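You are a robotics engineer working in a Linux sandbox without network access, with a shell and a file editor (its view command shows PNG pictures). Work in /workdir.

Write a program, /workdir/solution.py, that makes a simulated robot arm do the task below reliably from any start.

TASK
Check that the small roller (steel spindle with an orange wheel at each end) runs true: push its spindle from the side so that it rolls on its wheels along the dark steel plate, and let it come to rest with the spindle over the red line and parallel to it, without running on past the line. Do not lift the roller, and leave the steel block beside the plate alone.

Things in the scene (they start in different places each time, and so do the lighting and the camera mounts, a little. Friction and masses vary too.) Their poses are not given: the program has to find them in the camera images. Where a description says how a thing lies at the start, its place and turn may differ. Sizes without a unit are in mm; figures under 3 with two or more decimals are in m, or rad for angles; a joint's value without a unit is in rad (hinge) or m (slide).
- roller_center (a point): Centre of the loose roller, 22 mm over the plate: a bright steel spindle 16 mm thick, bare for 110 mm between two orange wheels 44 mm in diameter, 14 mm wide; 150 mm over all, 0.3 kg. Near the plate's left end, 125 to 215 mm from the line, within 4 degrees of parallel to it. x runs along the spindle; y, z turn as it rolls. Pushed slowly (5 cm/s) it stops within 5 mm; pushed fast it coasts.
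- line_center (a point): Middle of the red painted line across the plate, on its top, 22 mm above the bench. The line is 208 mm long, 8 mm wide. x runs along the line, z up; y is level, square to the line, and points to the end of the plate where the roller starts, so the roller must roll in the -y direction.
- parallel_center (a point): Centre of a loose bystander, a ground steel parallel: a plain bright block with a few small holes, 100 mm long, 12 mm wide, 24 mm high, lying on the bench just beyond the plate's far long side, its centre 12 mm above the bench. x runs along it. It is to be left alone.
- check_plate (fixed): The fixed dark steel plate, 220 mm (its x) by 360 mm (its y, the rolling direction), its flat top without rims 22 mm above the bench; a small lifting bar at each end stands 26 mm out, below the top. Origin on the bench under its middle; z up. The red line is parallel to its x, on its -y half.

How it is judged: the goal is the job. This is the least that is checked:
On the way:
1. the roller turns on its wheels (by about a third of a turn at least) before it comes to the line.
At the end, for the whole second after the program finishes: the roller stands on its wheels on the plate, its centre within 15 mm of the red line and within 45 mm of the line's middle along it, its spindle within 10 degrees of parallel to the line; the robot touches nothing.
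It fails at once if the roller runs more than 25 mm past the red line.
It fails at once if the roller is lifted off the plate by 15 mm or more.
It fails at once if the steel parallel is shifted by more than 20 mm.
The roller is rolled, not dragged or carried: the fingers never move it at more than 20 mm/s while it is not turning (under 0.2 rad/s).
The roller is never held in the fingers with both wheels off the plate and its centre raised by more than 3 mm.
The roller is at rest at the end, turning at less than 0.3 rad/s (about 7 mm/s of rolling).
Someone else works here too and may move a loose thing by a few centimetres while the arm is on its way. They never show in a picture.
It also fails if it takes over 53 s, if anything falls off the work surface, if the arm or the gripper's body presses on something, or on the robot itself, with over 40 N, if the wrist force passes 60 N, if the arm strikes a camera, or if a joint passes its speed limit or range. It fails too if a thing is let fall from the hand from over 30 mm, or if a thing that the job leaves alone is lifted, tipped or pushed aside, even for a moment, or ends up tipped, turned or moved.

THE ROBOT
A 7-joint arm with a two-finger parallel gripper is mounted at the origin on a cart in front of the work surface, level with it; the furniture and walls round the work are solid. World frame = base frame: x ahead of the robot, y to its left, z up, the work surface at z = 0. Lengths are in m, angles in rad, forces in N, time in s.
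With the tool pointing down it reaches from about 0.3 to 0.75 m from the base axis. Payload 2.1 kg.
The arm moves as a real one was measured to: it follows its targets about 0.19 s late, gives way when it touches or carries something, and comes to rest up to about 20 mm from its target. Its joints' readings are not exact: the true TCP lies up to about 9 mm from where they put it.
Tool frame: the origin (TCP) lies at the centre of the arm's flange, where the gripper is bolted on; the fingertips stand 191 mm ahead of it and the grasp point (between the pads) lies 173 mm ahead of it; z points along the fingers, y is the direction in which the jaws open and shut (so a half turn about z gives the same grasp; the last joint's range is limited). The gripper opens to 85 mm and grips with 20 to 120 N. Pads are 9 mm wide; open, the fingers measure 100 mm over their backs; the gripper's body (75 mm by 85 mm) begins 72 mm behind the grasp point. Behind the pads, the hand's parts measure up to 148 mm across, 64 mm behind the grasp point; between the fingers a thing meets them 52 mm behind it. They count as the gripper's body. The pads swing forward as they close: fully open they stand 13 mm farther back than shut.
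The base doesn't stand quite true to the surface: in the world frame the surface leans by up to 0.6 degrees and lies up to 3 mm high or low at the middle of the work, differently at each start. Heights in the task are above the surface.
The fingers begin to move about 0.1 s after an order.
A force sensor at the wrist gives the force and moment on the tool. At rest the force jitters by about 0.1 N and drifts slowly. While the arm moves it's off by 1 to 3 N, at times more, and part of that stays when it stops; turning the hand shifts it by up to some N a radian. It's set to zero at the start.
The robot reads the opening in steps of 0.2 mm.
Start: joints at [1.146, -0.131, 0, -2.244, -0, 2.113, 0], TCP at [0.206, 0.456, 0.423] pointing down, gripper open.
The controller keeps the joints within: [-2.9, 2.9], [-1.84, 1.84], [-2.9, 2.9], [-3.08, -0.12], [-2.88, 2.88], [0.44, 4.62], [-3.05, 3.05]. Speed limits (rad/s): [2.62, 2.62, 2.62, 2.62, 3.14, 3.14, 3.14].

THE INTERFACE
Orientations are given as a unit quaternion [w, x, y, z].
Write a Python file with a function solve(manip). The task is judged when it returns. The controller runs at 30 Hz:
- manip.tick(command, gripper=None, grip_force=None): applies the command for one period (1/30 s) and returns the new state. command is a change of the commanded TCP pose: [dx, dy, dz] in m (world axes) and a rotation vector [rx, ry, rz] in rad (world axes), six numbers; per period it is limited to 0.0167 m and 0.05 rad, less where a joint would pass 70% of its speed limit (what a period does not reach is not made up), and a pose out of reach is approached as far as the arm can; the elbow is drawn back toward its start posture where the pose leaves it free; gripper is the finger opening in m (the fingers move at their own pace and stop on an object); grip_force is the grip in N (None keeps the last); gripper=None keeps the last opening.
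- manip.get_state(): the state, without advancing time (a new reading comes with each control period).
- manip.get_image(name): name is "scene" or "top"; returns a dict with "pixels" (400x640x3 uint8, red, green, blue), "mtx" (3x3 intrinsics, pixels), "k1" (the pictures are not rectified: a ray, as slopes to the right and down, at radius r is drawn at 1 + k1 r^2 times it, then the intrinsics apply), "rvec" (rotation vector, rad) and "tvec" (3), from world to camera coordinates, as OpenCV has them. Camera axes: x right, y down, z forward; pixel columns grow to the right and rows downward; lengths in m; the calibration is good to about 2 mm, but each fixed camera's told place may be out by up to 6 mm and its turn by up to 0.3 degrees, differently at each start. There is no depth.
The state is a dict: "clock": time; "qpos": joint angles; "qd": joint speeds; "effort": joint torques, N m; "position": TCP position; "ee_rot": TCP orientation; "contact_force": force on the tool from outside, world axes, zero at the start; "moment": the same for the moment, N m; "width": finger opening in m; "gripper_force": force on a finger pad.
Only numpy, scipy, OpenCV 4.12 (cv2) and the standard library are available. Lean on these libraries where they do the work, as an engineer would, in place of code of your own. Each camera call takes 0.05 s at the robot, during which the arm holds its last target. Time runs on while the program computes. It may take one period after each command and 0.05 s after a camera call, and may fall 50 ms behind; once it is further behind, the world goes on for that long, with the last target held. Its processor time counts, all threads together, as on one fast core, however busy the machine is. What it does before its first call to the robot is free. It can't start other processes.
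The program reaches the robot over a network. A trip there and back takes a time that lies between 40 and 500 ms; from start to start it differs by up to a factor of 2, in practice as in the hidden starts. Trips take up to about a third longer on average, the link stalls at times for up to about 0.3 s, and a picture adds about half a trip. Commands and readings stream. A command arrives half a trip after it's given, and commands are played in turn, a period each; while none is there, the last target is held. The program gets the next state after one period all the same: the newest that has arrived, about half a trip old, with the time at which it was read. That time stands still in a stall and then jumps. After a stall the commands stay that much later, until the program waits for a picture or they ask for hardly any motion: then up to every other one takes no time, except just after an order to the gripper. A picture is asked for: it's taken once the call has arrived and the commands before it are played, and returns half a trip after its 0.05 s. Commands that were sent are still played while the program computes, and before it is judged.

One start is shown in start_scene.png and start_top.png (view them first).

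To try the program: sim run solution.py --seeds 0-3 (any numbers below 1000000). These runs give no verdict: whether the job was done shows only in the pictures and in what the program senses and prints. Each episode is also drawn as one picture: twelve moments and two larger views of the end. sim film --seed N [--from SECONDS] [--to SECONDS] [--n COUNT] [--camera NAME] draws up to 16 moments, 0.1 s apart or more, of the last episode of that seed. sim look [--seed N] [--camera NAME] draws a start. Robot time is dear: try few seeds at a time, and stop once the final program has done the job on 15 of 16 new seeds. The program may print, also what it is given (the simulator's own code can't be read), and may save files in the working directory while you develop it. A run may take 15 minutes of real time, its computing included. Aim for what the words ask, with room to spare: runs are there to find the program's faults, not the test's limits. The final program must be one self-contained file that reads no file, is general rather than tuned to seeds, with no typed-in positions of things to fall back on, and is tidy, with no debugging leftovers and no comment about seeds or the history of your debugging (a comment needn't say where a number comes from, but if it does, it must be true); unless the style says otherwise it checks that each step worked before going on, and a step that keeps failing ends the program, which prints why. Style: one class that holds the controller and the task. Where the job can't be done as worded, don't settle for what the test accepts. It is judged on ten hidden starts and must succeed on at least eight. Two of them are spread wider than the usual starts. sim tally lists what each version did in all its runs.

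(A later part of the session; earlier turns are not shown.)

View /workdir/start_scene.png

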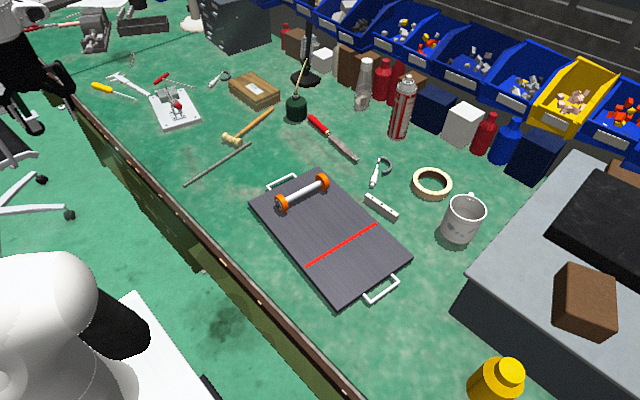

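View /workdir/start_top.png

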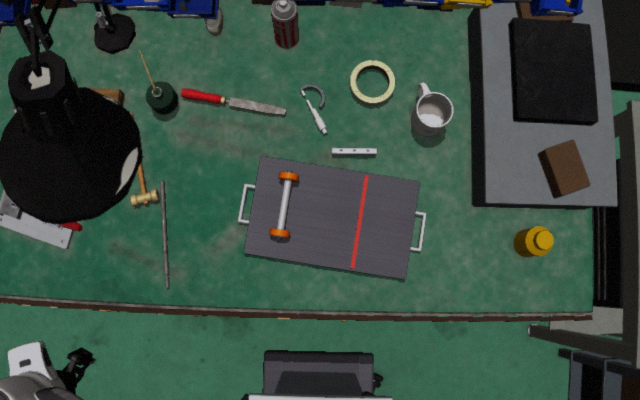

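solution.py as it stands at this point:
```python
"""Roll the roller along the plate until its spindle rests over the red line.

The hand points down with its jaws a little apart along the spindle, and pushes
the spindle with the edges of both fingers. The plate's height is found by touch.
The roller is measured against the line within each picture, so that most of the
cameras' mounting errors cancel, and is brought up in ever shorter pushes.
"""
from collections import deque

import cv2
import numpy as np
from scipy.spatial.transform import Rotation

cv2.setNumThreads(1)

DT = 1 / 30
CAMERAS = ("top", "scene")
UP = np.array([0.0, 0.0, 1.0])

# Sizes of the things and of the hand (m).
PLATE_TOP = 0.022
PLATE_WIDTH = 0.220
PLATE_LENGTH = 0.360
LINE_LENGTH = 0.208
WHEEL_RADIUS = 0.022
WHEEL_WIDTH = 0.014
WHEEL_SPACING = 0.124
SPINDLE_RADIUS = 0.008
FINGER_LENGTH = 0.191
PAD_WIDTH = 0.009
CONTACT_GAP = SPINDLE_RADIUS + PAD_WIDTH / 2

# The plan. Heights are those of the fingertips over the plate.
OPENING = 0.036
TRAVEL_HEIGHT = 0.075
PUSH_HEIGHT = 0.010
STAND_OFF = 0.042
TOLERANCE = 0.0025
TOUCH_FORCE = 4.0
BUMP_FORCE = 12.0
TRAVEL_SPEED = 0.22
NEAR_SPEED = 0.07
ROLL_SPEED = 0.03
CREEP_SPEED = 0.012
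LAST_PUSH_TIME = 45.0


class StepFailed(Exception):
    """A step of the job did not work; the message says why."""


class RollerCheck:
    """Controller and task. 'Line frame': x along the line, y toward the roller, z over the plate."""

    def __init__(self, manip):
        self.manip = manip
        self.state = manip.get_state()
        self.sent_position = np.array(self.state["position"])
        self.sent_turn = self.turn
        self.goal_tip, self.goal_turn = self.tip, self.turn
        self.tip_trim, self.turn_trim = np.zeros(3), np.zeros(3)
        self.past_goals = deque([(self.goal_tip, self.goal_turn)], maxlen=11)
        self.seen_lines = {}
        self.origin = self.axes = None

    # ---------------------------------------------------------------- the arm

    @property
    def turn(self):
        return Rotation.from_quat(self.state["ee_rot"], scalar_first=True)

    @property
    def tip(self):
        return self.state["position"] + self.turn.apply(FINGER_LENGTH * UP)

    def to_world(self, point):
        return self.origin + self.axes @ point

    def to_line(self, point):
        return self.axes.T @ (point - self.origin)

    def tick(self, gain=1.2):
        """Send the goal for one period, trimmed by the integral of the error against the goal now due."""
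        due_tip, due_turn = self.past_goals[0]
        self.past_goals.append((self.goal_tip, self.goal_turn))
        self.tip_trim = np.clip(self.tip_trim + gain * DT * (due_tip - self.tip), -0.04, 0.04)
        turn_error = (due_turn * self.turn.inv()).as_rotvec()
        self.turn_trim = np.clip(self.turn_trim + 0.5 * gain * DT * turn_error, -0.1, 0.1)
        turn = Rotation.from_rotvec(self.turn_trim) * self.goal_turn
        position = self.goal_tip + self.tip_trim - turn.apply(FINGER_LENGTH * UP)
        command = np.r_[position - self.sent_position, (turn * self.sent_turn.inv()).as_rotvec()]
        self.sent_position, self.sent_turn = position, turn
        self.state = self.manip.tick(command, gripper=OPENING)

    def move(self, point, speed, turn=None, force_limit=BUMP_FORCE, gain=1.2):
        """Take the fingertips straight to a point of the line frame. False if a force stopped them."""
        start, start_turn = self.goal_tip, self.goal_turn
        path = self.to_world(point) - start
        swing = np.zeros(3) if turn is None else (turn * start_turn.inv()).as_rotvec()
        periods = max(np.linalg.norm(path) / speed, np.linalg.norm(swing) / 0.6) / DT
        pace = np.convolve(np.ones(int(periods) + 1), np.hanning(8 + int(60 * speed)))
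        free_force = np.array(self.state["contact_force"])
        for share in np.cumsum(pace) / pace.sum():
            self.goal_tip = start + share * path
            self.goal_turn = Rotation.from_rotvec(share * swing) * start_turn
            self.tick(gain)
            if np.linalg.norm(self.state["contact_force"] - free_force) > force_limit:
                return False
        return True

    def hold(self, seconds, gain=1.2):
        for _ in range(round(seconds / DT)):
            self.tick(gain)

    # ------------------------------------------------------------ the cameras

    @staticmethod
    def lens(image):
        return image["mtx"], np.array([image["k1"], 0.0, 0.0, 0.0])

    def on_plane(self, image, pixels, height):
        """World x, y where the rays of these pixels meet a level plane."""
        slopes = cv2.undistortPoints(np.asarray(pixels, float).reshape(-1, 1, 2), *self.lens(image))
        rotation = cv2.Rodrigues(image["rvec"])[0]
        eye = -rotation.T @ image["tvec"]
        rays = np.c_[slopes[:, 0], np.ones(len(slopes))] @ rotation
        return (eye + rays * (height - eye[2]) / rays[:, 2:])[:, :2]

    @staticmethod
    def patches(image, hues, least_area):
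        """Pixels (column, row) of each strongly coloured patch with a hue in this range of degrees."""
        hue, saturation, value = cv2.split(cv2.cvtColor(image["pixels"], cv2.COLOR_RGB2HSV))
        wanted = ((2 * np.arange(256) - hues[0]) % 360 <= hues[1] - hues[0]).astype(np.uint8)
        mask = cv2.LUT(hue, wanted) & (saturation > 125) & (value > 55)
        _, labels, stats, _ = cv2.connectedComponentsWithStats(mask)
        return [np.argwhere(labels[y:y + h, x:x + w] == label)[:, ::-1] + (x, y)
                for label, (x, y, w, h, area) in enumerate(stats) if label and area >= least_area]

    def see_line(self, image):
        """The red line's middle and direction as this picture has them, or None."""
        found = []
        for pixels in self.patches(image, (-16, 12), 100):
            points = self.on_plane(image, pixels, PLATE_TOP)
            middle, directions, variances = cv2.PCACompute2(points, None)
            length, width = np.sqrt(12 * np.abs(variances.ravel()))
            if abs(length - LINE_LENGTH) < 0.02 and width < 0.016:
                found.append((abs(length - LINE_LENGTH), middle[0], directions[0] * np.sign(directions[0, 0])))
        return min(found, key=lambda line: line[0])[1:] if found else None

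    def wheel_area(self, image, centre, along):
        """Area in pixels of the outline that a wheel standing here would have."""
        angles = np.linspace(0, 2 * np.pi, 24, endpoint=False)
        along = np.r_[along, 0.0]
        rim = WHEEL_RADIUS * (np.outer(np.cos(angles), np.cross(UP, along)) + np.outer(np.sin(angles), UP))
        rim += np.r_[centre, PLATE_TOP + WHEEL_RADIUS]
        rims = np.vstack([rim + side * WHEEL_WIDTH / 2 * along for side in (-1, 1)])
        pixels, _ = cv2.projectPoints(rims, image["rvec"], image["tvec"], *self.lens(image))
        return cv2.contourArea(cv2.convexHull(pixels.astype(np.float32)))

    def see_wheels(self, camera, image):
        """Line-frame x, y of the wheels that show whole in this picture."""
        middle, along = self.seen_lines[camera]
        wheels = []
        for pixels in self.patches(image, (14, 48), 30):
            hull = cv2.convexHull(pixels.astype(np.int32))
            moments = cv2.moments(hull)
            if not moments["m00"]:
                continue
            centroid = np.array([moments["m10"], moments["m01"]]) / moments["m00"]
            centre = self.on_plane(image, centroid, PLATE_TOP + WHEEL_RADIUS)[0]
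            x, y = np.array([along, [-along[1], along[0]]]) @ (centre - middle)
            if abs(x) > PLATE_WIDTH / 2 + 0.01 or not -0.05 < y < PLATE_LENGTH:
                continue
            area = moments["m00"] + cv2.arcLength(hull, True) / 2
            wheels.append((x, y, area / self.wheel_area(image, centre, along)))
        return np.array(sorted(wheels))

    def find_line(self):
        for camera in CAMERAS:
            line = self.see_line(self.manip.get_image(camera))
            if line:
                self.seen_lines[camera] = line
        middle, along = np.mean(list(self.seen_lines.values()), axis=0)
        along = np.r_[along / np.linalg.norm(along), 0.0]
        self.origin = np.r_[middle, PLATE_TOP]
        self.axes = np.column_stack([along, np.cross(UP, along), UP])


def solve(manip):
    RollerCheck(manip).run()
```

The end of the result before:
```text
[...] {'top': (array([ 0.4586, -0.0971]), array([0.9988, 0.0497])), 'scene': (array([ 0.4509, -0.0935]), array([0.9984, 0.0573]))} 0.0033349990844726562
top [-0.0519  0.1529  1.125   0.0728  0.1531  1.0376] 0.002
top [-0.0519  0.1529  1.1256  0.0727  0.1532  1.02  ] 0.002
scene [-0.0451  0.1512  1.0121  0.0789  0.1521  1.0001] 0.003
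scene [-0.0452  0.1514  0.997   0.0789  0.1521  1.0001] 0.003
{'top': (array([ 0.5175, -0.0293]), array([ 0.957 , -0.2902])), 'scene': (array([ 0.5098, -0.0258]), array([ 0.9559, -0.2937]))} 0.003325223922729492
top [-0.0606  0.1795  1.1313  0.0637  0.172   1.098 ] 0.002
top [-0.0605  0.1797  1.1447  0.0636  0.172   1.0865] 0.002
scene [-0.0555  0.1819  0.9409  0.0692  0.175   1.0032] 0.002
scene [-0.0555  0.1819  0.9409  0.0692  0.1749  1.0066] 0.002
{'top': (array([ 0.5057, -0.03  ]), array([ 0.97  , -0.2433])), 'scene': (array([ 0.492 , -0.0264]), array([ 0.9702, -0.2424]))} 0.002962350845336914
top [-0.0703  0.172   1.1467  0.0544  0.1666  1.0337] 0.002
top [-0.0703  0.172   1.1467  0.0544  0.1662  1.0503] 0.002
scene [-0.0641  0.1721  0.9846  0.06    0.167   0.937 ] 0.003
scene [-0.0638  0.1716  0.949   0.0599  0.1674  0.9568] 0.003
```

```bash
cd /workdir; python3 - <<'E'
s=open('solution.py').read()
a=s.index("            middle, directions, variances = cv2.PCACompute2");b=s.index("        return min(found")
s=s[:a]+'''            mean, directions = cv2.PCACompute(points, None)
            along = directions[0] * np.sign(directions[0, 0])
            reach = (points - mean) @ along
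            misfit = abs(np.ptp(reach) - LINE_LENGTH)
            if misfit < 0.02 and np.ptp(points @ directions[1]) < 0.02:
                found.append((misfit, mean[0] + along * (reach.min() + reach.max()) / 2, along))
'''+s[b:]
a=s.index("            wheels.append((x, y, area");b=s.index("def solve")
s=s[:a]+'''            if 0.85 < area / self.wheel_area(image, centre, along) < 1.4:
                wheels.append((x, y))
        return np.array(sorted(wheels))

    def see_roller(self):
        """The roller's x, y and skew in the line frame, or None if no camera shows both wheels."""
        sightings = []
        for camera in self.seen_lines:
            wheels = self.see_wheels(camera, self.manip.get_image(camera))
            for near, far in combinations(wheels, 2):
                spindle = far - near
                if abs(np.linalg.norm(spindle) - WHEEL_SPACING) < 0.008:
                    sightings.append(np.r_[(near + far) / 2, np.arctan2(spindle[1], spindle[0])])
        self.state = self.manip.get_state()
        return np.mean(sightings, axis=0) if sightings else None

    # ---------------------------------------------------------------- the job

    def find_line(self):
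        for camera in CAMERAS * 3:
            if camera not in self.seen_lines:
                line = self.see_line(self.manip.get_image(camera))
                if line:
                    self.seen_lines[camera] = line
        if not self.seen_lines:
            raise StepFailed("neither camera shows the red line")
        middle, along = np.mean(list(self.seen_lines.values()), axis=0)
        along = np.r_[along / np.linalg.norm(along), 0.0]
        self.origin = np.r_[middle, PLATE_TOP]
        self.axes = np.column_stack([along, np.cross(UP, along), UP])

    def run(self):
        self.find_line()
        x, y, skew = self.see_roller()
        print('roller',x,y,skew)
        along, across, _ = self.axes.T
        turn = Rotation.from_matrix(np.column_stack([across, along, -UP]))
        self.move([x, y / 3, TRAVEL_HEIGHT], TRAVEL_SPEED, turn)
        self.move([x, y / 3, 0.022], NEAR_SPEED)
        self.hold(0.7)
        print(self.move([x, y / 3, -0.025], 0.01, force_limit=TOUCH_FORCE))
        print('touch', self.to_line(self.tip), self.state['clock'])
        self.origin[2] = self.tip[2]
        self.move([x, y / 3, TRAVEL_HEIGHT], NEAR_SPEED, force_limit=50)
        self.move([x, y + STAND_OFF, TRAVEL_HEIGHT], 0.15)
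        self.hold(.5)
        x, y, skew = self.see_roller()
        print('roller',x,y,skew)
        self.move([x, y + STAND_OFF, TRAVEL_HEIGHT], NEAR_SPEED)
        self.move([x, y + STAND_OFF, PUSH_HEIGHT], NEAR_SPEED)
        self.hold(.5)
        print(self.see_roller())
        self.move([x, y, PUSH_HEIGHT], CREEP_SPEED)
        for g,v in ((0.08,ROLL_SPEED),(0.04,ROLL_SPEED),(0.025,CREEP_SPEED),(0.018,CREEP_SPEED)):
            self.move([x+(y-g)*np.tan(skew), g, PUSH_HEIGHT], v)
            self.hold(.8)
            print(self.state['clock'],self.to_line(self.tip), self.see_roller())
        self.move([x, 0.04, PUSH_HEIGHT], ROLL_SPEED)
        self.move([x, 0.06, TRAVEL_HEIGHT], NEAR_SPEED)
        self.hold(.5)
        print(self.see_roller())


'''+s[b:]
s=s.replace("from collections import deque\n","from collections import deque\nfrom itertools import combinations\n")
open('solution.py','w').write(s)
E
cat > dev/wrap.py <<'E'

import pickle
np.set_printoptions(precision=4,suppress=True)
class Log:
    def __init__(s,m): s.m=m;s.T=[];s.I=[]
    def get_state(s): return s.m.get_state()
    def get_image(s,n):
        i=s.m.get_image(n);s.I.append((n,s.m.get_state()['clock'],i));return i
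    def tick(s,c,**k):
        st=s.m.tick(c,**k);s.T.append((st,np.array(c),s.r.goal_tip.copy(),s.r.tip_trim.copy(),s.r.turn_trim.copy()));return st
def solve(manip):
    L=Log(manip);r=L.r=RollerCheck(L)
    try: r.run()
    finally:
        f='dev/log_%06d.pkl'%(abs(L.I[0][2]['tvec'][0])*1e7%1e6);print(f)
        pickle.dump(dict(T=L.T,I=L.I,o=r.origin,A=r.axes,lines=r.seen_lines),open(f,'wb'))
E
cat > dev/go.sh <<'E'
cd /workdir; cat solution.py dev/wrap.py > logged.py; sim run logged.py --seeds $1
E
bash dev/go.sh 0; python3 -c "import matplotlib"; ls pics
```

```text
seed 0: ran (37.82 s, 0.06 s of it while the program computed)
  peaks (forces smoothed over 0.04 s; joint_speed as a share of its limit): {'wrist_N': 8.19, 'joint_speed': 0.2}
  printed:
    roller 0.002168169289383475 0.1771218910066833 -0.05862124915877152
    False
    touch [-0.      0.0582  0.0064] 8.725
    roller 0.0023052279803035605 0.17810470075067847 -0.056152624179148396
    [ 0.0021  0.1784 -0.0565]
    23.8583 [-0.0039  0.0748  0.0101] [-0.0048  0.0612 -0.0592]
    26.9167 [-0.006   0.0381  0.0101] [-0.0066  0.0236 -0.067 ]
    30.0583 [-0.0064  0.0228  0.01  ] [-0.0075  0.0086 -0.063 ]
    32.3167 [-0.0068  0.0177  0.01  ] [-0.0078  0.0035 -0.0617]
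    [-0.0076  0.0037 -0.0571]
    dev/log_288747.pkl
seed 0 drawn, picture: /workdir/pics/film_5_0.png
1 run
film_5_0.png
Traceback (most recent call last):
  File "<string>", line 1, in <module>
    import matplotlib
ModuleNotFoundError: No module named 'matplotlib'
```

View /workdir/pics/film_5_0.png

```bash
cd /workdir; cat > dev/an.py <<'E'
import sys,pickle,numpy as np,cv2
from scipy.spatial.transform import Rotation as R
np.set_printoptions(precision=1,suppress=True,linewidth=200,floatmode='fixed')
d=pickle.load(open(sys.argv[1],'rb'));A=d['A'];o=d['o'];step=int(sys.argv[2])
t0,t1=(float(sys.argv[3]),float(sys.argv[4])) if len(sys.argv)>3 else (0,99)
for st,c,g,tr,rt in d['T'][::step]:
    if not t0<=st['clock']<=t1: continue
    r=R.from_quat(st['ee_rot'],scalar_first=True);tip=st['position']+r.apply([0,0,.191])
    e=(r*R.from_matrix(np.column_stack([A[:,1],A[:,0],-A[:,2]])).inv()).as_rotvec()
    print('%.2f'%st['clock'],'g',A.T@(g-o)*1e3,'tip',A.T@(tip-o)*1e3,'trim',A.T@tr*1e3,'rot',np.degrees(A.T@e),'F',A.T@st['contact_force'])
ims=[cv2.resize(i['pixels'][110:310,200:460],None,fx=1.5,fy=1.5) for n,t,i in d['I'][2:]]
while len(ims)%4: ims.append(ims[0]*0)
cv2.imwrite('dev/a.png',np.vstack([np.hstack(ims[i:i+4]) for i in range(0,len(ims),4)])[...,::-1])
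E
python3 dev/an.py dev/log_288747.pkl 6
```

View /workdir/dev/a.png

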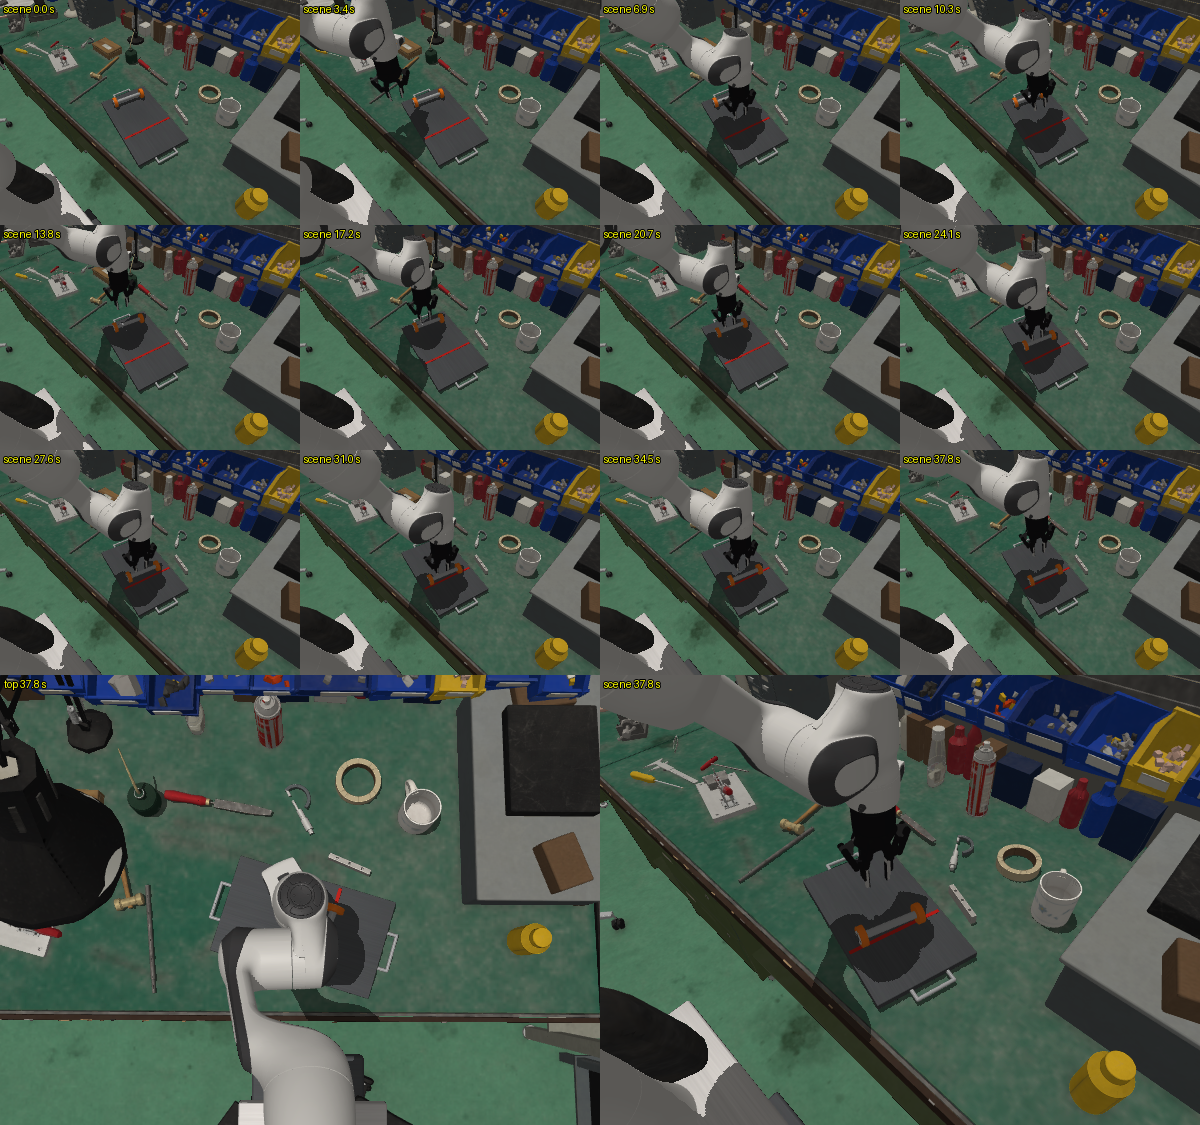

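```text
0.97 g [-437.4  371.6  201.4] tip [-437.3  371.6  201.4] trim [0.0 0.0 0.0] rot [-0.2  0.0 -7.4] F [ 0.1  0.1 -0.1]
1.18 g [-435.0  369.9  200.7] tip [-437.3  371.6  201.4] trim [-0.0 -0.0  0.0] rot [-0.2  0.0 -7.4] F [ 0.1 -0.2 -0.1]
1.38 g [-417.6  357.5  195.5] tip [-437.4  371.6  201.4] trim [-0.0 -0.0  0.0] rot [-0.2  0.0 -7.4] F [ 0.1 -0.0 -0.1]
1.58 g [-385.3  334.6  185.7] tip [-433.8  368.9  199.1] trim [ 0.2 -0.1  0.0] rot [-0.5  0.1 -7.8] F [-0.9  0.9  0.6]
1.78 g [-350.6  309.9  175.2] tip [-414.6  357.2  189.3] trim [ 1.5 -1.1  0.3] rot [-1.2  0.4 -7.8] F [-2.6  0.7 -0.5]
1.97 g [-315.9  285.2  164.7] tip [-380.9  336.9  178.6] trim [ 3.2 -3.2  1.1] rot [-1.4  0.8 -7.5] F [ 1.0 -0.2 -0.5]
2.18 g [-281.2  260.5  154.2] tip [-338.8  307.5  168.2] trim [ 3.8 -5.1  2.1] rot [-1.2  0.8 -7.0] F [-1.2  0.1 -0.5]
2.39 g [-246.5  235.9  143.8] tip [-302.6  279.2  159.2] trim [ 3.6 -6.1  2.8] rot [-0.9  0.8 -6.3] F [-0.5 -0.6 -0.6]
2.58 g [-211.8  211.2  133.3] tip [-270.1  253.7  150.5] trim [ 3.4 -6.6  3.1] rot [-0.6  0.8 -5.6] F [-0.7 -0.0  0.3]
2.79 g [-177.1  186.5  122.8] tip [-235.0  226.0  141.2] trim [ 3.4 -6.6  3.1] rot [-0.2  0.8 -4.8] F [-0.1  0.6 -1.0]
2.98 g [-142.4  161.8  112.3] tip [-204.5  200.6  134.9] trim [ 3.9 -6.1  2.5] rot [ 0.4  0.7 -4.1] F [-0.3 -0.9  0.7]
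3.17 g [-107.7  137.2  101.8] tip [-174.6  177.0  127.2] trim [ 5.0 -5.4  0.9] rot [ 0.9  0.5 -3.4] F [-1.1 -0.1 -0.3]
3.38 g [-73.0 112.5  91.3] tip [-141.2  148.0  113.5] trim [ 6.8 -4.2 -0.4] rot [ 0.7 -0.0 -2.4] F [-1.3 -1.0 -0.5]
3.58 g [-38.4  87.9  80.9] tip [-105.9  122.3  101.8] trim [ 9.2 -2.6 -1.4] rot [ 0.6 -0.3 -1.6] F [-0.9 -0.2  0.1]
3.79 g [-9.6 67.4 72.1] tip [-69.0  98.9  90.9] trim [11.2 -1.1 -2.2] rot [ 0.6 -0.3 -1.0] F [-0.7 -0.7  0.4]
3.99 g [ 1.5 59.5 68.8] tip [-33.2  76.2  80.2] trim [13.1 -0.1 -2.9] rot [ 0.4 -0.2 -0.5] F [-1.2  0.8  0.7]
4.19 g [ 2.2 59.0 68.6] tip [-4.5 57.1 70.5] trim [14.3  0.8 -3.5] rot [-0.1 -0.3 -0.2] F [ 0.6 -1.4  0.1]
4.39 g [ 2.2 59.0 64.6] tip [ 7.0 53.2 64.8] trim [13.9  2.4 -3.1] rot [-0.6 -0.3  0.0] F [-1.1 -0.2 -0.3]
4.59 g [ 2.2 59.0 51.3] tip [ 8.1 57.7 63.4] trim [12.5  3.4 -2.0] rot [-0.4 -0.2  0.4] F [-0.6  0.0 -0.2]
4.78 g [ 2.2 59.0 37.5] tip [ 6.9 59.6 60.0] trim [11.2  3.5 -1.1] rot [-0.3 -0.0  0.5] F [-1.1 -0.5  0.2]
4.96 g [ 2.2 59.0 23.7] tip [ 7.4 59.8 50.9] trim [10.0  3.3 -1.4] rot [-0.5  0.0  0.6] F [-0.9 -0.1  0.5]
5.18 g [ 2.2 59.0 15.8] tip [ 8.0 60.3 35.2] trim [ 8.7  3.0 -2.1] rot [-0.6  0.1  0.5] F [-0.7 -1.1 -0.3]
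5.38 g [ 2.2 59.0 15.6] tip [ 8.1 60.4 21.1] trim [ 7.3  2.7 -2.5] rot [-0.7  0.1  0.3] F [-1.0  0.2 -0.1]
5.58 g [ 2.2 59.0 15.6] tip [ 7.2 60.1 13.1] trim [ 6.0  2.4 -2.4] rot [-0.7  0.2  0.3] F [-1.0 -0.1 -0.2]
5.79 g [ 2.2 59.0 15.6] tip [ 7.0 60.6 12.0] trim [ 4.8  2.1 -1.6] rot [-0.4  0.2  0.3] F [-0.7 -0.4  0.4]
5.99 g [ 2.2 59.0 15.6] tip [ 6.6 61.1 11.2] trim [ 3.7  1.7 -0.7] rot [-0.2  0.3  0.2] F [-0.7  0.3  0.1]
6.19 g [ 2.2 59.0 14.8] tip [ 6.0 61.5 10.4] trim [2.7 1.2 0.5] rot [0.0 0.4 0.1] F [-0.8 -0.2 -0.0]
6.39 g [ 2.2 59.0 12.8] tip [ 5.6 61.8  9.8] trim [1.8 0.6 1.8] rot [0.2 0.4 0.1] F [-0.7 -0.2  0.2]
6.59 g [ 2.2 59.0 10.8] tip [ 4.9 61.9  8.8] trim [ 1.0 -0.1  3.1] rot [0.3 0.4 0.0] F [-0.9 -0.1  0.0]
6.79 g [ 2.2 59.0  8.8] tip [ 4.1 61.8  7.7] trim [ 0.4 -0.8  4.3] rot [ 0.5  0.5 -0.0] F [-0.9 -0.1  0.1]
6.96 g [ 2.2 59.0  6.8] tip [ 3.6 61.4  6.8] trim [-0.0 -1.4  5.3] rot [0.5 0.4 0.1] F [-1.0 -0.1  0.3]
7.19 g [ 2.2 59.0  4.8] tip [ 3.1 60.5  5.7] trim [-0.3 -1.8  6.0] rot [0.5 0.4 0.3] F [-0.9  0.1  0.5]
7.38 g [ 2.2 59.0  2.8] tip [ 2.7 59.8  4.8] trim [-0.5 -2.1  6.4] rot [0.5 0.3 0.4] F [-0.7 -0.1  0.3]
7.59 g [ 2.2 59.0  0.8] tip [ 2.2 59.3  3.8] trim [-0.6 -2.3  6.7] rot [0.4 0.3 0.6] F [-0.7  0.1  0.1]
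7.78 g [ 2.2 59.0 -1.2] tip [ 1.7 58.9  3.0] trim [-0.5 -2.3  6.6] rot [0.4 0.2 0.7] F [-0.8  0.2  0.2]
7.97 g [ 2.2 59.0 -3.2] tip [ 1.2 58.6  2.2] trim [-0.4 -2.2  6.3] rot [0.4 0.2 0.8] F [-1.0 -0.1  0.1]
8.19 g [ 2.2 59.0 -5.2] tip [ 0.6 58.3  1.2] trim [-0.1 -2.1  5.7] rot [0.4 0.1 1.0] F [-0.9  0.2  0.5]
8.39 g [ 2.2 59.0 -7.2] tip [ 0.1 58.1  0.4] trim [ 0.4 -1.9  4.8] rot [0.4 0.1 1.0] F [-0.9 -0.3  0.5]
8.59 g [ 2.2 59.0 -9.2] tip [-0.1 58.1  0.0] trim [ 0.9 -1.6  3.6] rot [0.4 0.0 0.9] F [-1.9 -0.4  2.9]
8.79 g [  2.2  59.0 -10.5] tip [-0.1 58.1 -0.1] trim [ 1.4 -1.4  2.0] rot [ 0.4 -0.0  0.8] F [-2.4 -0.7  4.8]
8.99 g [ 2.2 59.0 -4.6] tip [-0.0 58.2 -0.1] trim [ 2.0 -1.2 -0.1] rot [ 0.4 -0.0  0.6] F [-3.6 -1.1  7.3]
9.19 g [ 2.2 59.0  9.1] tip [ 0.0 58.2 -0.1] trim [ 2.5 -1.0 -2.5] rot [ 0.3 -0.1  0.5] F [-3.7 -1.3  8.0]
9.38 g [ 2.2 59.0 23.0] tip [ 0.1 58.3 -0.0] trim [ 3.0 -0.8 -4.1] rot [ 0.2 -0.1  0.5] F [-2.6 -0.6  3.3]
9.57 g [ 2.2 59.0 36.8] tip [ 0.8 58.6  1.2] trim [ 3.5 -0.7 -2.8] rot [ 0.2 -0.3  0.5] F [-0.8 -0.2 -0.4]
9.79 g [ 2.2 59.0 50.7] tip [ 5.0 60.5 11.1] trim [ 3.4 -0.7  0.8] rot [ 0.5 -1.1  0.4] F [-1.4  0.1 -0.2]
9.98 g [ 2.2 59.0 64.6] tip [ 6.4 61.4 26.2] trim [ 2.5 -1.2  4.7] rot [ 0.6 -1.2  0.4] F [-2.0  0.3 -0.7]
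10.19 g [ 2.2 59.0 74.4] tip [ 6.5 61.8 45.6] trim [ 1.5 -1.8  8.1] rot [ 0.7 -1.1  0.3] F [-1.5  0.8  0.2]
10.39 g [ 2.2 59.1 75.0] tip [ 5.6 61.7 63.6] trim [ 0.5 -2.5 10.1] rot [ 0.8 -0.9  0.3] F [-0.9  0.2 -0.3]
10.59 g [ 2.2 64.8 75.0] tip [ 4.4 61.2 75.5] trim [-0.2 -3.1 11.0] rot [ 0.8 -0.9  0.3] F [-0.8  0.0  0.7]
10.79 g [ 2.2 88.2 75.0] tip [ 3.3 60.9 77.6] trim [-0.6 -3.5 10.5] rot [ 0.7 -0.7  0.2] F [-1.1 -0.9  0.2]
10.97 g [  2.2 117.3  75.0] tip [ 0.9 66.9 78.2] trim [-0.7 -3.5  9.9] rot [ 0.7 -0.6  0.1] F [-0.5 -1.2 -0.0]
11.19 g [  2.2 146.4  75.0] tip [-2.5 90.0 83.0] trim [-0.0 -2.0  8.7] rot [ 0.8 -0.7  0.0] F [-2.0 -0.3 -0.2]
11.38 g [  2.2 175.5  75.0] tip [ -4.3 118.9  84.8] trim [1.3 0.1 6.5] rot [ 0.8 -0.7  0.1] F [-1.0 -0.9  0.2]
11.59 g [  2.2 203.5  75.0] tip [ -4.3 151.0  82.9] trim [2.9 1.8 4.3] rot [ 0.7 -0.5  0.1] F [-1.5 -0.1  0.4]
11.78 g [  2.2 218.1  75.0] tip [ -3.2 180.2  80.4] trim [4.3 3.5 2.6] rot [ 0.6 -0.4  0.1] F [-0.2 -1.1  0.4]
11.96 g [  2.2 219.1  75.0] tip [ -1.8 205.1  78.1] trim [5.4 4.3 1.6] rot [ 0.5 -0.2  0.1] F [ 0.1  0.1 -0.2]
12.18 g [  2.2 219.1  75.0] tip [  0.7 222.2  74.9] trim [6.1 4.5 1.2] rot [ 0.4 -0.1  0.2] F [-0.8  0.3 -0.3]
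12.39 g [  2.2 219.1  75.0] tip [  3.1 224.6  73.1] trim [6.2 3.4 1.4] rot [0.4 0.0 0.1] F [-1.1 -0.0  0.1]
13.13 g [  2.2 219.3  75.0] tip [  4.0 224.1  73.3] trim [5.8 2.2 1.9] rot [0.3 0.1 0.1] F [-1.0 -0.0  0.3]
13.32 g [  2.3 220.1  75.0] tip [  4.1 224.0  73.3] trim [5.4 1.0 2.3] rot [0.3 0.1 0.0] F [-0.8 -0.2  0.1]
13.53 g [  2.3 220.1  74.4] tip [  4.3 223.4  73.2] trim [ 4.9 -0.1  2.7] rot [ 0.3  0.1 -0.0] F [-1.1  0.2  0.0]
13.72 g [  2.3 220.1  64.6] tip [  4.6 222.7  73.2] trim [ 4.4 -0.9  3.2] rot [ 0.2  0.1 -0.1] F [-1.3 -0.2  0.1]
13.93 g [  2.3 220.1  50.6] tip [  4.8 222.0  72.5] trim [ 3.8 -1.4  3.5] rot [ 0.2  0.1 -0.1] F [-1.0 -0.4  0.7]
14.10 g [  2.3 220.1  36.7] tip [  3.0 220.3  66.1] trim [ 3.3 -1.7  2.9] rot [-0.2  0.6 -0.1] F [-1.3  0.2  1.4]
14.31 g [  2.3 220.1  22.8] tip [  0.7 218.5  52.0] trim [ 3.6 -1.5  1.8] rot [-0.7  1.3 -0.2] F [-1.2  0.2  0.6]
14.53 g [  2.3 220.1  11.3] tip [  1.3 218.9  35.5] trim [ 3.9 -1.1  0.7] rot [-0.7  1.3 -0.1] F [-0.7  0.2  0.6]
14.73 g [  2.3 220.1  10.0] tip [  1.7 219.3  20.2] trim [ 4.1 -0.9  0.1] rot [-0.7  1.2 -0.1] F [-0.9 -0.4  0.3]
14.93 g [  2.3 220.1  10.0] tip [  2.0 219.6  10.1] trim [ 4.2 -0.7 -0.3] rot [-0.6  1.1 -0.1] F [-0.8 -0.3 -0.4]
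15.13 g [  2.3 220.1  10.0] tip [  2.8 220.2   8.7] trim [ 4.2 -0.6 -0.1] rot [-0.6  0.9 -0.1] F [-1.3 -0.1  0.2]
15.85 g [  2.3 219.8  10.0] tip [  3.9 220.9   8.7] trim [ 3.9 -0.7  0.2] rot [-0.5  0.6 -0.1] F [-1.0 -0.1  0.1]
16.06 g [  2.3 217.5  10.0] tip [  4.0 220.8   8.7] trim [ 3.5 -0.9  0.5] rot [-0.5  0.6 -0.1] F [-0.7 -0.2  0.0]
16.24 g [  2.3 215.2  10.0] tip [  4.2 220.2   8.1] trim [ 3.1 -1.1  0.8] rot [-0.4  0.5 -0.1] F [-0.8 -0.2  0.2]
16.40 g [  2.3 212.8  10.0] tip [  4.6 218.7   7.1] trim [ 2.6 -1.4  1.4] rot [-0.5  0.4 -0.2] F [-1.3 -0.5  0.2]
16.63 g [  2.3 210.4  10.0] tip [  4.8 216.5   5.6] trim [ 2.0 -1.8  2.3] rot [-0.5  0.4 -0.4] F [-0.8  0.1 -0.0]
16.85 g [  2.3 208.0  10.0] tip [  5.1 214.9   4.5] trim [ 1.4 -2.4  3.5] rot [-0.5  0.3 -0.5] F [-0.8  0.1  0.2]
17.06 g [  2.3 205.6  10.0] tip [  5.1 212.6   4.4] trim [ 0.7 -3.2  4.8] rot [-0.5  0.2 -0.6] F [-0.6 -0.1  0.4]
17.24 g [  2.3 203.3  10.0] tip [  4.5 210.2   5.6] trim [ 0.1 -3.9  6.1] rot [-0.5  0.1 -0.7] F [-0.7 -0.1  0.1]
17.43 g [  2.3 200.9  10.0] tip [  3.8 207.6   7.1] trim [-0.4 -4.6  7.0] rot [-0.6  0.0 -0.9] F [-0.9 -0.0 -0.4]
17.64 g [  2.3 198.5  10.0] tip [  2.8 204.6   8.6] trim [-0.6 -5.1  7.5] rot [-0.6 -0.1 -1.0] F [-0.6  0.4 -0.4]
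17.86 g [  2.3 196.1  10.0] tip [  2.0 201.7   9.6] trim [-0.6 -5.6  7.7] rot [-0.6 -0.1 -1.2] F [-0.7  0.5 -0.3]
18.05 g [  2.3 193.8  10.0] tip [  1.5 199.1  10.1] trim [-0.5 -5.9  7.7] rot [-0.6 -0.2 -1.3] F [-0.7  0.1  0.2]
18.23 g [  2.3 191.4  10.0] tip [  1.4 196.4  10.3] trim [-0.3 -6.2  7.7] rot [-0.6 -0.2 -1.2] F [-0.9 -0.5 -0.2]
18.38 g [  2.3 189.0  10.0] tip [  1.6 194.2  10.4] trim [-0.1 -6.4  7.6] rot [-0.6 -0.2 -1.1] F [-0.7  0.2  0.4]
18.66 g [  2.3 186.6  10.0] tip [  2.1 189.9  10.3] trim [ 0.0 -6.4  7.5] rot [-0.6 -0.2 -0.8] F [-0.7  0.2 -0.4]
18.85 g [  2.3 184.2  10.0] tip [  2.4 187.9  10.4] trim [ 0.0 -6.3  7.5] rot [-0.6 -0.3 -0.7] F [-1.0  0.3 -0.1]
19.05 g [  2.3 181.9  10.0] tip [  2.7 185.3  10.4] trim [-0.0 -6.2  7.4] rot [-0.6 -0.3 -0.5] F [-0.6 -0.0  0.1]
19.26 g [  2.3 179.5  10.0] tip [  2.9 182.6  10.3] trim [-0.1 -6.0  7.3] rot [-0.6 -0.3 -0.4] F [-1.3  0.2 -0.0]
19.44 g [  2.3 178.1  10.0] tip [  3.1 180.2  10.3] trim [-0.3 -5.8  7.2] rot [-0.6 -0.3 -0.3] F [-1.1  0.3 -0.1]
19.64 g [  2.2 176.9  10.0] tip [  3.1 177.7  10.2] trim [-0.5 -5.6  7.2] rot [-0.6 -0.3 -0.2] F [-1.0  0.6  0.3]
19.84 g [  1.9 171.2  10.0] tip [  3.1 175.8  10.2] trim [-0.7 -5.2  7.1] rot [-0.6 -0.3 -0.1] F [-0.9  0.0 -0.1]
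20.06 g [  1.6 165.2  10.0] tip [  3.0 174.7  10.1] trim [-0.9 -4.7  7.1] rot [-0.5 -0.3 -0.0] F [-0.7  0.5  0.1]
20.24 g [  1.2 159.3  10.0] tip [  2.9 170.7  10.0] trim [-1.1 -4.9  7.1] rot [-0.5 -0.3  0.0] F [-1.2  0.0  0.2]
20.46 g [  0.9 153.3  10.0] tip [  2.7 163.8   9.8] trim [-1.4 -5.1  7.1] rot [-0.6 -0.3  0.1] F [-1.0  0.2 -0.0]
20.62 g [  0.6 147.4  10.0] tip [  2.3 158.7   9.8] trim [-1.7 -5.3  7.1] rot [-0.5 -0.2  0.1] F [-0.6  0.1 -0.2]
20.86 g [  0.2 141.4  10.0] tip [  1.5 151.7   9.8] trim [-1.9 -5.5  7.2] rot [-0.4 -0.2  0.1] F [-0.6 -0.1  0.3]
21.06 g [ -0.1 135.5  10.0] tip [  0.8 145.6   9.9] trim [-2.1 -5.6  7.2] rot [-0.3 -0.1  0.1] F [-0.8 -0.2  0.2]
21.26 g [ -0.4 129.5  10.0] tip [  0.2 139.4  10.0] trim [-2.1 -5.7  7.2] rot [-0.3 -0.0  0.1] F [-0.3  0.2  0.4]
21.45 g [ -0.8 123.6  10.0] tip [ -0.4 133.6  10.1] trim [-2.1 -5.7  7.2] rot [-0.2 -0.0  0.1] F [-0.9  0.2  0.2]
21.63 g [ -1.1 117.7  10.0] tip [ -0.8 128.1  10.1] trim [-2.0 -5.8  7.2] rot [-0.2  0.0  0.1] F [-0.8  0.3  0.0]
21.86 g [ -1.4 111.7  10.0] tip [ -1.3 121.3  10.1] trim [-2.0 -5.8  7.1] rot [-0.1  0.1  0.1] F [-0.5  0.1  0.6]
22.06 g [ -1.8 105.8  10.0] tip [ -1.6 115.3  10.2] trim [-1.9 -5.7  7.1] rot [-0.1  0.1  0.1] F [-0.9  0.2  0.5]
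22.15 g [-2.1 99.8 10.0] tip [ -1.7 112.5  10.1] trim [-1.8 -5.8  7.1] rot [-0.1  0.1  0.1] F [-1.0  0.3 -0.2]
22.45 g [-2.4 93.9 10.0] tip [ -2.2 103.7  10.1] trim [-1.7 -6.2  7.0] rot [-0.1  0.1  0.1] F [-1.0  0.4  0.3]
22.66 g [-2.8 87.9 10.0] tip [-2.5 99.0 10.1] trim [-1.7 -6.4  7.0] rot [-0.0  0.1  0.0] F [-1.1  0.2  0.3]
22.84 g [-3.1 82.0 10.0] tip [-2.8 94.0 10.1] trim [-1.6 -6.8  7.0] rot [-0.0  0.1  0.1] F [-0.5  0.8  0.1]
23.05 g [-3.2 80.0 10.0] tip [-3.0 87.1 10.0] trim [-1.5 -7.2  7.0] rot [-0.0  0.1  0.0] F [-1.4 -0.3  0.9]
23.26 g [-3.2 80.0 10.0] tip [-3.3 80.6 10.0] trim [-1.5 -7.5  6.9] rot [0.0 0.1 0.0] F [-1.1  0.1  0.5]
23.44 g [-3.2 80.0 10.0] tip [-3.6 75.9 10.0] trim [-1.5 -7.1  6.9] rot [0.0 0.1 0.0] F [-1.1  0.2  0.1]
23.66 g [-3.2 80.0 10.0] tip [-3.9 74.8 10.1] trim [-1.4 -5.9  6.9] rot [ 0.0  0.1 -0.0] F [-0.8  0.1  0.0]
23.86 g [-3.2 80.0 10.0] tip [-3.9 74.8 10.1] trim [-1.2 -4.7  6.9] rot [ 0.0  0.1 -0.0] F [-0.8 -0.0  0.1]
24.84 g [-3.3 78.0 10.0] tip [-3.7 74.9 10.2] trim [-1.1 -3.5  6.9] rot [ 0.0  0.1 -0.0] F [-0.6  0.1  0.3]
25.03 g [-3.6 72.2 10.0] tip [-3.7 75.0 10.1] trim [-1.0 -2.3  6.8] rot [0.0 0.1 0.0] F [-0.8  0.1  0.1]
25.23 g [-4.0 66.3 10.0] tip [-3.6 74.5 10.1] trim [-0.9 -1.3  6.8] rot [ 0.0  0.1 -0.0] F [-0.5 -0.1  0.4]
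25.44 g [-4.3 60.5 10.0] tip [-3.6 70.8 10.0] trim [-0.9 -1.2  6.8] rot [ 0.0  0.1 -0.1] F [-0.9  0.4  0.1]
25.64 g [-4.6 54.6 10.0] tip [-3.7 65.3  9.9] trim [-0.9 -1.5  6.8] rot [ 0.0  0.1 -0.0] F [-1.1  0.3  0.1]
25.78 g [-5.0 48.8 10.0] tip [-3.8 61.2  9.9] trim [-1.1 -1.8  6.8] rot [ 0.0  0.1 -0.0] F [-1.0  0.6  0.3]
26.04 g [-5.3 42.9 10.0] tip [-4.5 53.9 10.0] trim [-1.2 -2.6  6.9] rot [ 0.0  0.1 -0.0] F [-0.9 -0.6  0.4]
26.24 g [-5.5 40.0 10.0] tip [-4.9 51.5 10.0] trim [-1.2 -3.2  6.9] rot [0.1 0.1 0.0] F [-1.1  0.1  0.4]
26.44 g [-5.5 40.0 10.0] tip [-5.2 47.0 10.2] trim [-1.3 -4.5  6.9] rot [0.1 0.1 0.1] F [-0.6 -0.1  0.3]
26.63 g [-5.5 40.0 10.0] tip [-5.6 40.8 10.1] trim [-1.3 -5.5  6.8] rot [0.0 0.1 0.0] F [-1.2  0.2 -0.0]
26.83 g [-5.5 40.0 10.0] tip [-5.9 38.4 10.0] trim [-1.2 -5.3  6.8] rot [0.0 0.1 0.0] F [-1.0 -0.0  0.2]
26.92 g [-5.5 40.0 10.0] tip [-6.0 38.1 10.1] trim [-1.1 -4.9  6.8] rot [0.1 0.1 0.0] F [-0.8  0.1  0.1]
27.91 g [-5.5 39.4 10.0] tip [-6.0 37.2 10.2] trim [-1.0 -4.3  6.7] rot [ 0.1  0.1 -0.0] F [-0.7  0.1  0.1]
28.12 g [-5.6 37.0 10.0] tip [-6.0 37.3 10.3] trim [-0.8 -3.6  6.7] rot [ 0.1  0.1 -0.0] F [-0.7  0.4 -0.1]
28.32 g [-5.8 34.7 10.0] tip [-5.9 37.0 10.2] trim [-0.7 -3.1  6.6] rot [ 0.1  0.1 -0.0] F [-0.8  0.3  0.4]
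28.42 g [-5.9 32.3 10.0] tip [-5.9 36.4 10.1] trim [-0.6 -2.8  6.6] rot [ 0.1  0.1 -0.0] F [-1.2  0.3  0.6]
28.72 g [-6.0 29.9 10.0] tip [-5.7 33.6  9.9] trim [-0.6 -3.0  6.6] rot [ 0.1  0.1 -0.1] F [-0.7  0.5  0.2]
28.91 g [-6.2 27.6 10.0] tip [-5.7 32.9  9.9] trim [-0.7 -3.1  6.6] rot [ 0.1  0.1 -0.1] F [-1.0  0.5  0.3]
29.11 g [-6.3 25.3 10.0] tip [-5.7 31.6 10.0] trim [-0.7 -3.5  6.6] rot [ 0.1  0.0 -0.1] F [-0.8  0.3  0.5]
29.32 g [-6.3 25.0 10.0] tip [-5.8 28.8  9.9] trim [-0.8 -4.1  6.6] rot [ 0.1  0.1 -0.1] F [-1.0  0.0  0.5]
29.52 g [-6.3 25.0 10.0] tip [-5.9 26.0  9.9] trim [-0.9 -4.5  6.7] rot [ 0.1  0.1 -0.1] F [-1.2  0.6 -0.1]
29.72 g [-6.3 25.0 10.0] tip [-6.2 23.8  9.9] trim [-1.0 -4.5  6.7] rot [ 0.1  0.1 -0.1] F [-0.8  0.1 -0.1]
29.92 g [-6.3 25.0 10.0] tip [-6.3 23.0 10.0] trim [-1.0 -4.1  6.7] rot [ 0.1  0.0 -0.1] F [-0.9  0.5  0.1]
30.75 g [-6.3 25.0 10.0] tip [-6.4 22.7 10.0] trim [-1.0 -3.6  6.7] rot [ 0.1  0.0 -0.1] F [-0.8  0.3  0.3]
30.94 g [-6.4 23.3 10.0] tip [-6.4 22.7 10.0] trim [-1.0 -3.1  6.7] rot [ 0.1  0.0 -0.1] F [-0.9  0.1  0.2]
31.15 g [-6.5 20.9 10.0] tip [-6.4 22.7 10.0] trim [-0.9 -2.5  6.7] rot [ 0.1  0.0 -0.1] F [-0.8  0.3  0.3]
31.34 g [-6.7 18.6 10.0] tip [-6.4 22.0 10.1] trim [-0.9 -2.2  6.7] rot [ 0.1  0.0 -0.1] F [-0.9  0.2  0.4]
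31.55 g [-6.7 18.0 10.0] tip [-6.6 20.0 10.1] trim [-0.9 -2.2  6.7] rot [ 0.1  0.0 -0.1] F [-0.8  0.2  0.5]
31.74 g [-6.7 18.0 10.0] tip [-6.7 18.2 10.0] trim [-0.9 -2.2  6.6] rot [ 0.1  0.1 -0.1] F [-0.9  0.3  0.3]
31.82 g [-6.7 18.0 10.0] tip [-6.8 17.9 10.0] trim [-0.9 -2.2  6.6] rot [ 0.1  0.0 -0.1] F [-0.6  0.2  0.4]
32.16 g [-6.7 18.0 10.0] tip [-6.8 17.8 10.0] trim [-0.9 -2.1  6.6] rot [ 0.1  0.0 -0.1] F [-0.8  0.3  0.5]
32.85 g [-6.7 18.0 10.0] tip [-6.8 17.7 10.0] trim [-0.9 -2.0  6.6] rot [ 0.1  0.0 -0.1] F [-1.0 -0.0  0.3]
33.06 g [-5.6 20.8 10.0] tip [-6.8 17.8 10.0] trim [-0.8 -2.0  6.6] rot [ 0.1  0.0 -0.1] F [-0.9  0.1  0.2]
33.26 g [-3.3 26.3 10.0] tip [-6.8 17.8 10.0] trim [-0.8 -1.9  6.6] rot [ 0.1  0.0 -0.1] F [-0.6  0.1  0.2]
33.47 g [-1.1 31.7 10.0] tip [-7.3 19.9 10.0] trim [-0.6 -1.6  6.6] rot [0.2 0.0 0.1] F [-1.1 -0.1  0.4]
33.67 g [ 1.2 37.2 10.0] tip [-8.0 23.7 10.2] trim [ 0.3 -0.8  6.6] rot [ 0.3 -0.0  0.5] F [-0.7 -0.3  0.5]
33.85 g [ 2.3 40.0 10.0] tip [-6.7 27.9 11.7] trim [1.7 0.4 6.4] rot [ 0.4 -0.2  0.9] F [-0.3 -0.7  0.5]
34.06 g [ 2.3 40.4 11.2] tip [-3.3 33.1 14.7] trim [3.1 1.8 5.7] rot [ 0.6 -0.6  1.2] F [-0.5 -0.1  0.4]
34.26 g [ 2.3 43.7 21.9] tip [-1.2 35.7 16.3] trim [4.2 3.1 4.4] rot [ 0.7 -0.9  1.5] F [-1.2 -0.6  0.2]
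34.39 g [ 2.3 47.7 34.9] tip [ 0.3 37.0 17.0] trim [4.9 4.0 3.0] rot [ 0.7 -1.0  1.5] F [-1.4 -0.8 -0.3]
34.65 g [ 2.3 51.7 47.9] tip [ 5.5 44.1 23.1] trim [4.9 4.7 2.9] rot [ 0.9 -1.3  1.4] F [-1.0  0.0  0.7]
34.86 g [ 2.3 55.7 60.9] tip [ 7.6 48.2 27.1] trim [3.8 4.8 4.5] rot [ 0.9 -1.2  1.3] F [-1.3  0.4 -0.1]
35.05 g [ 2.3 59.3 72.7] tip [ 8.8 52.8 35.6] trim [2.4 5.0 8.0] rot [ 0.8 -1.0  1.1] F [-0.8 -0.4 -0.6]
35.25 g [ 2.3 60.0 75.0] tip [ 8.8 58.1 50.2] trim [ 0.8  4.9 11.9] rot [ 0.8 -0.8  0.9] F [-1.1 -0.9  0.8]
35.44 g [ 2.3 60.0 75.0] tip [ 7.8 62.6 65.8] trim [-0.6  4.4 14.8] rot [ 0.9 -0.6  0.7] F [-1.2 -0.9  0.1]
35.66 g [ 2.3 60.0 75.0] tip [ 6.0 64.8 77.8] trim [-1.8  3.5 15.7] rot [ 0.9 -0.6  0.6] F [-0.8  0.1  0.5]
```

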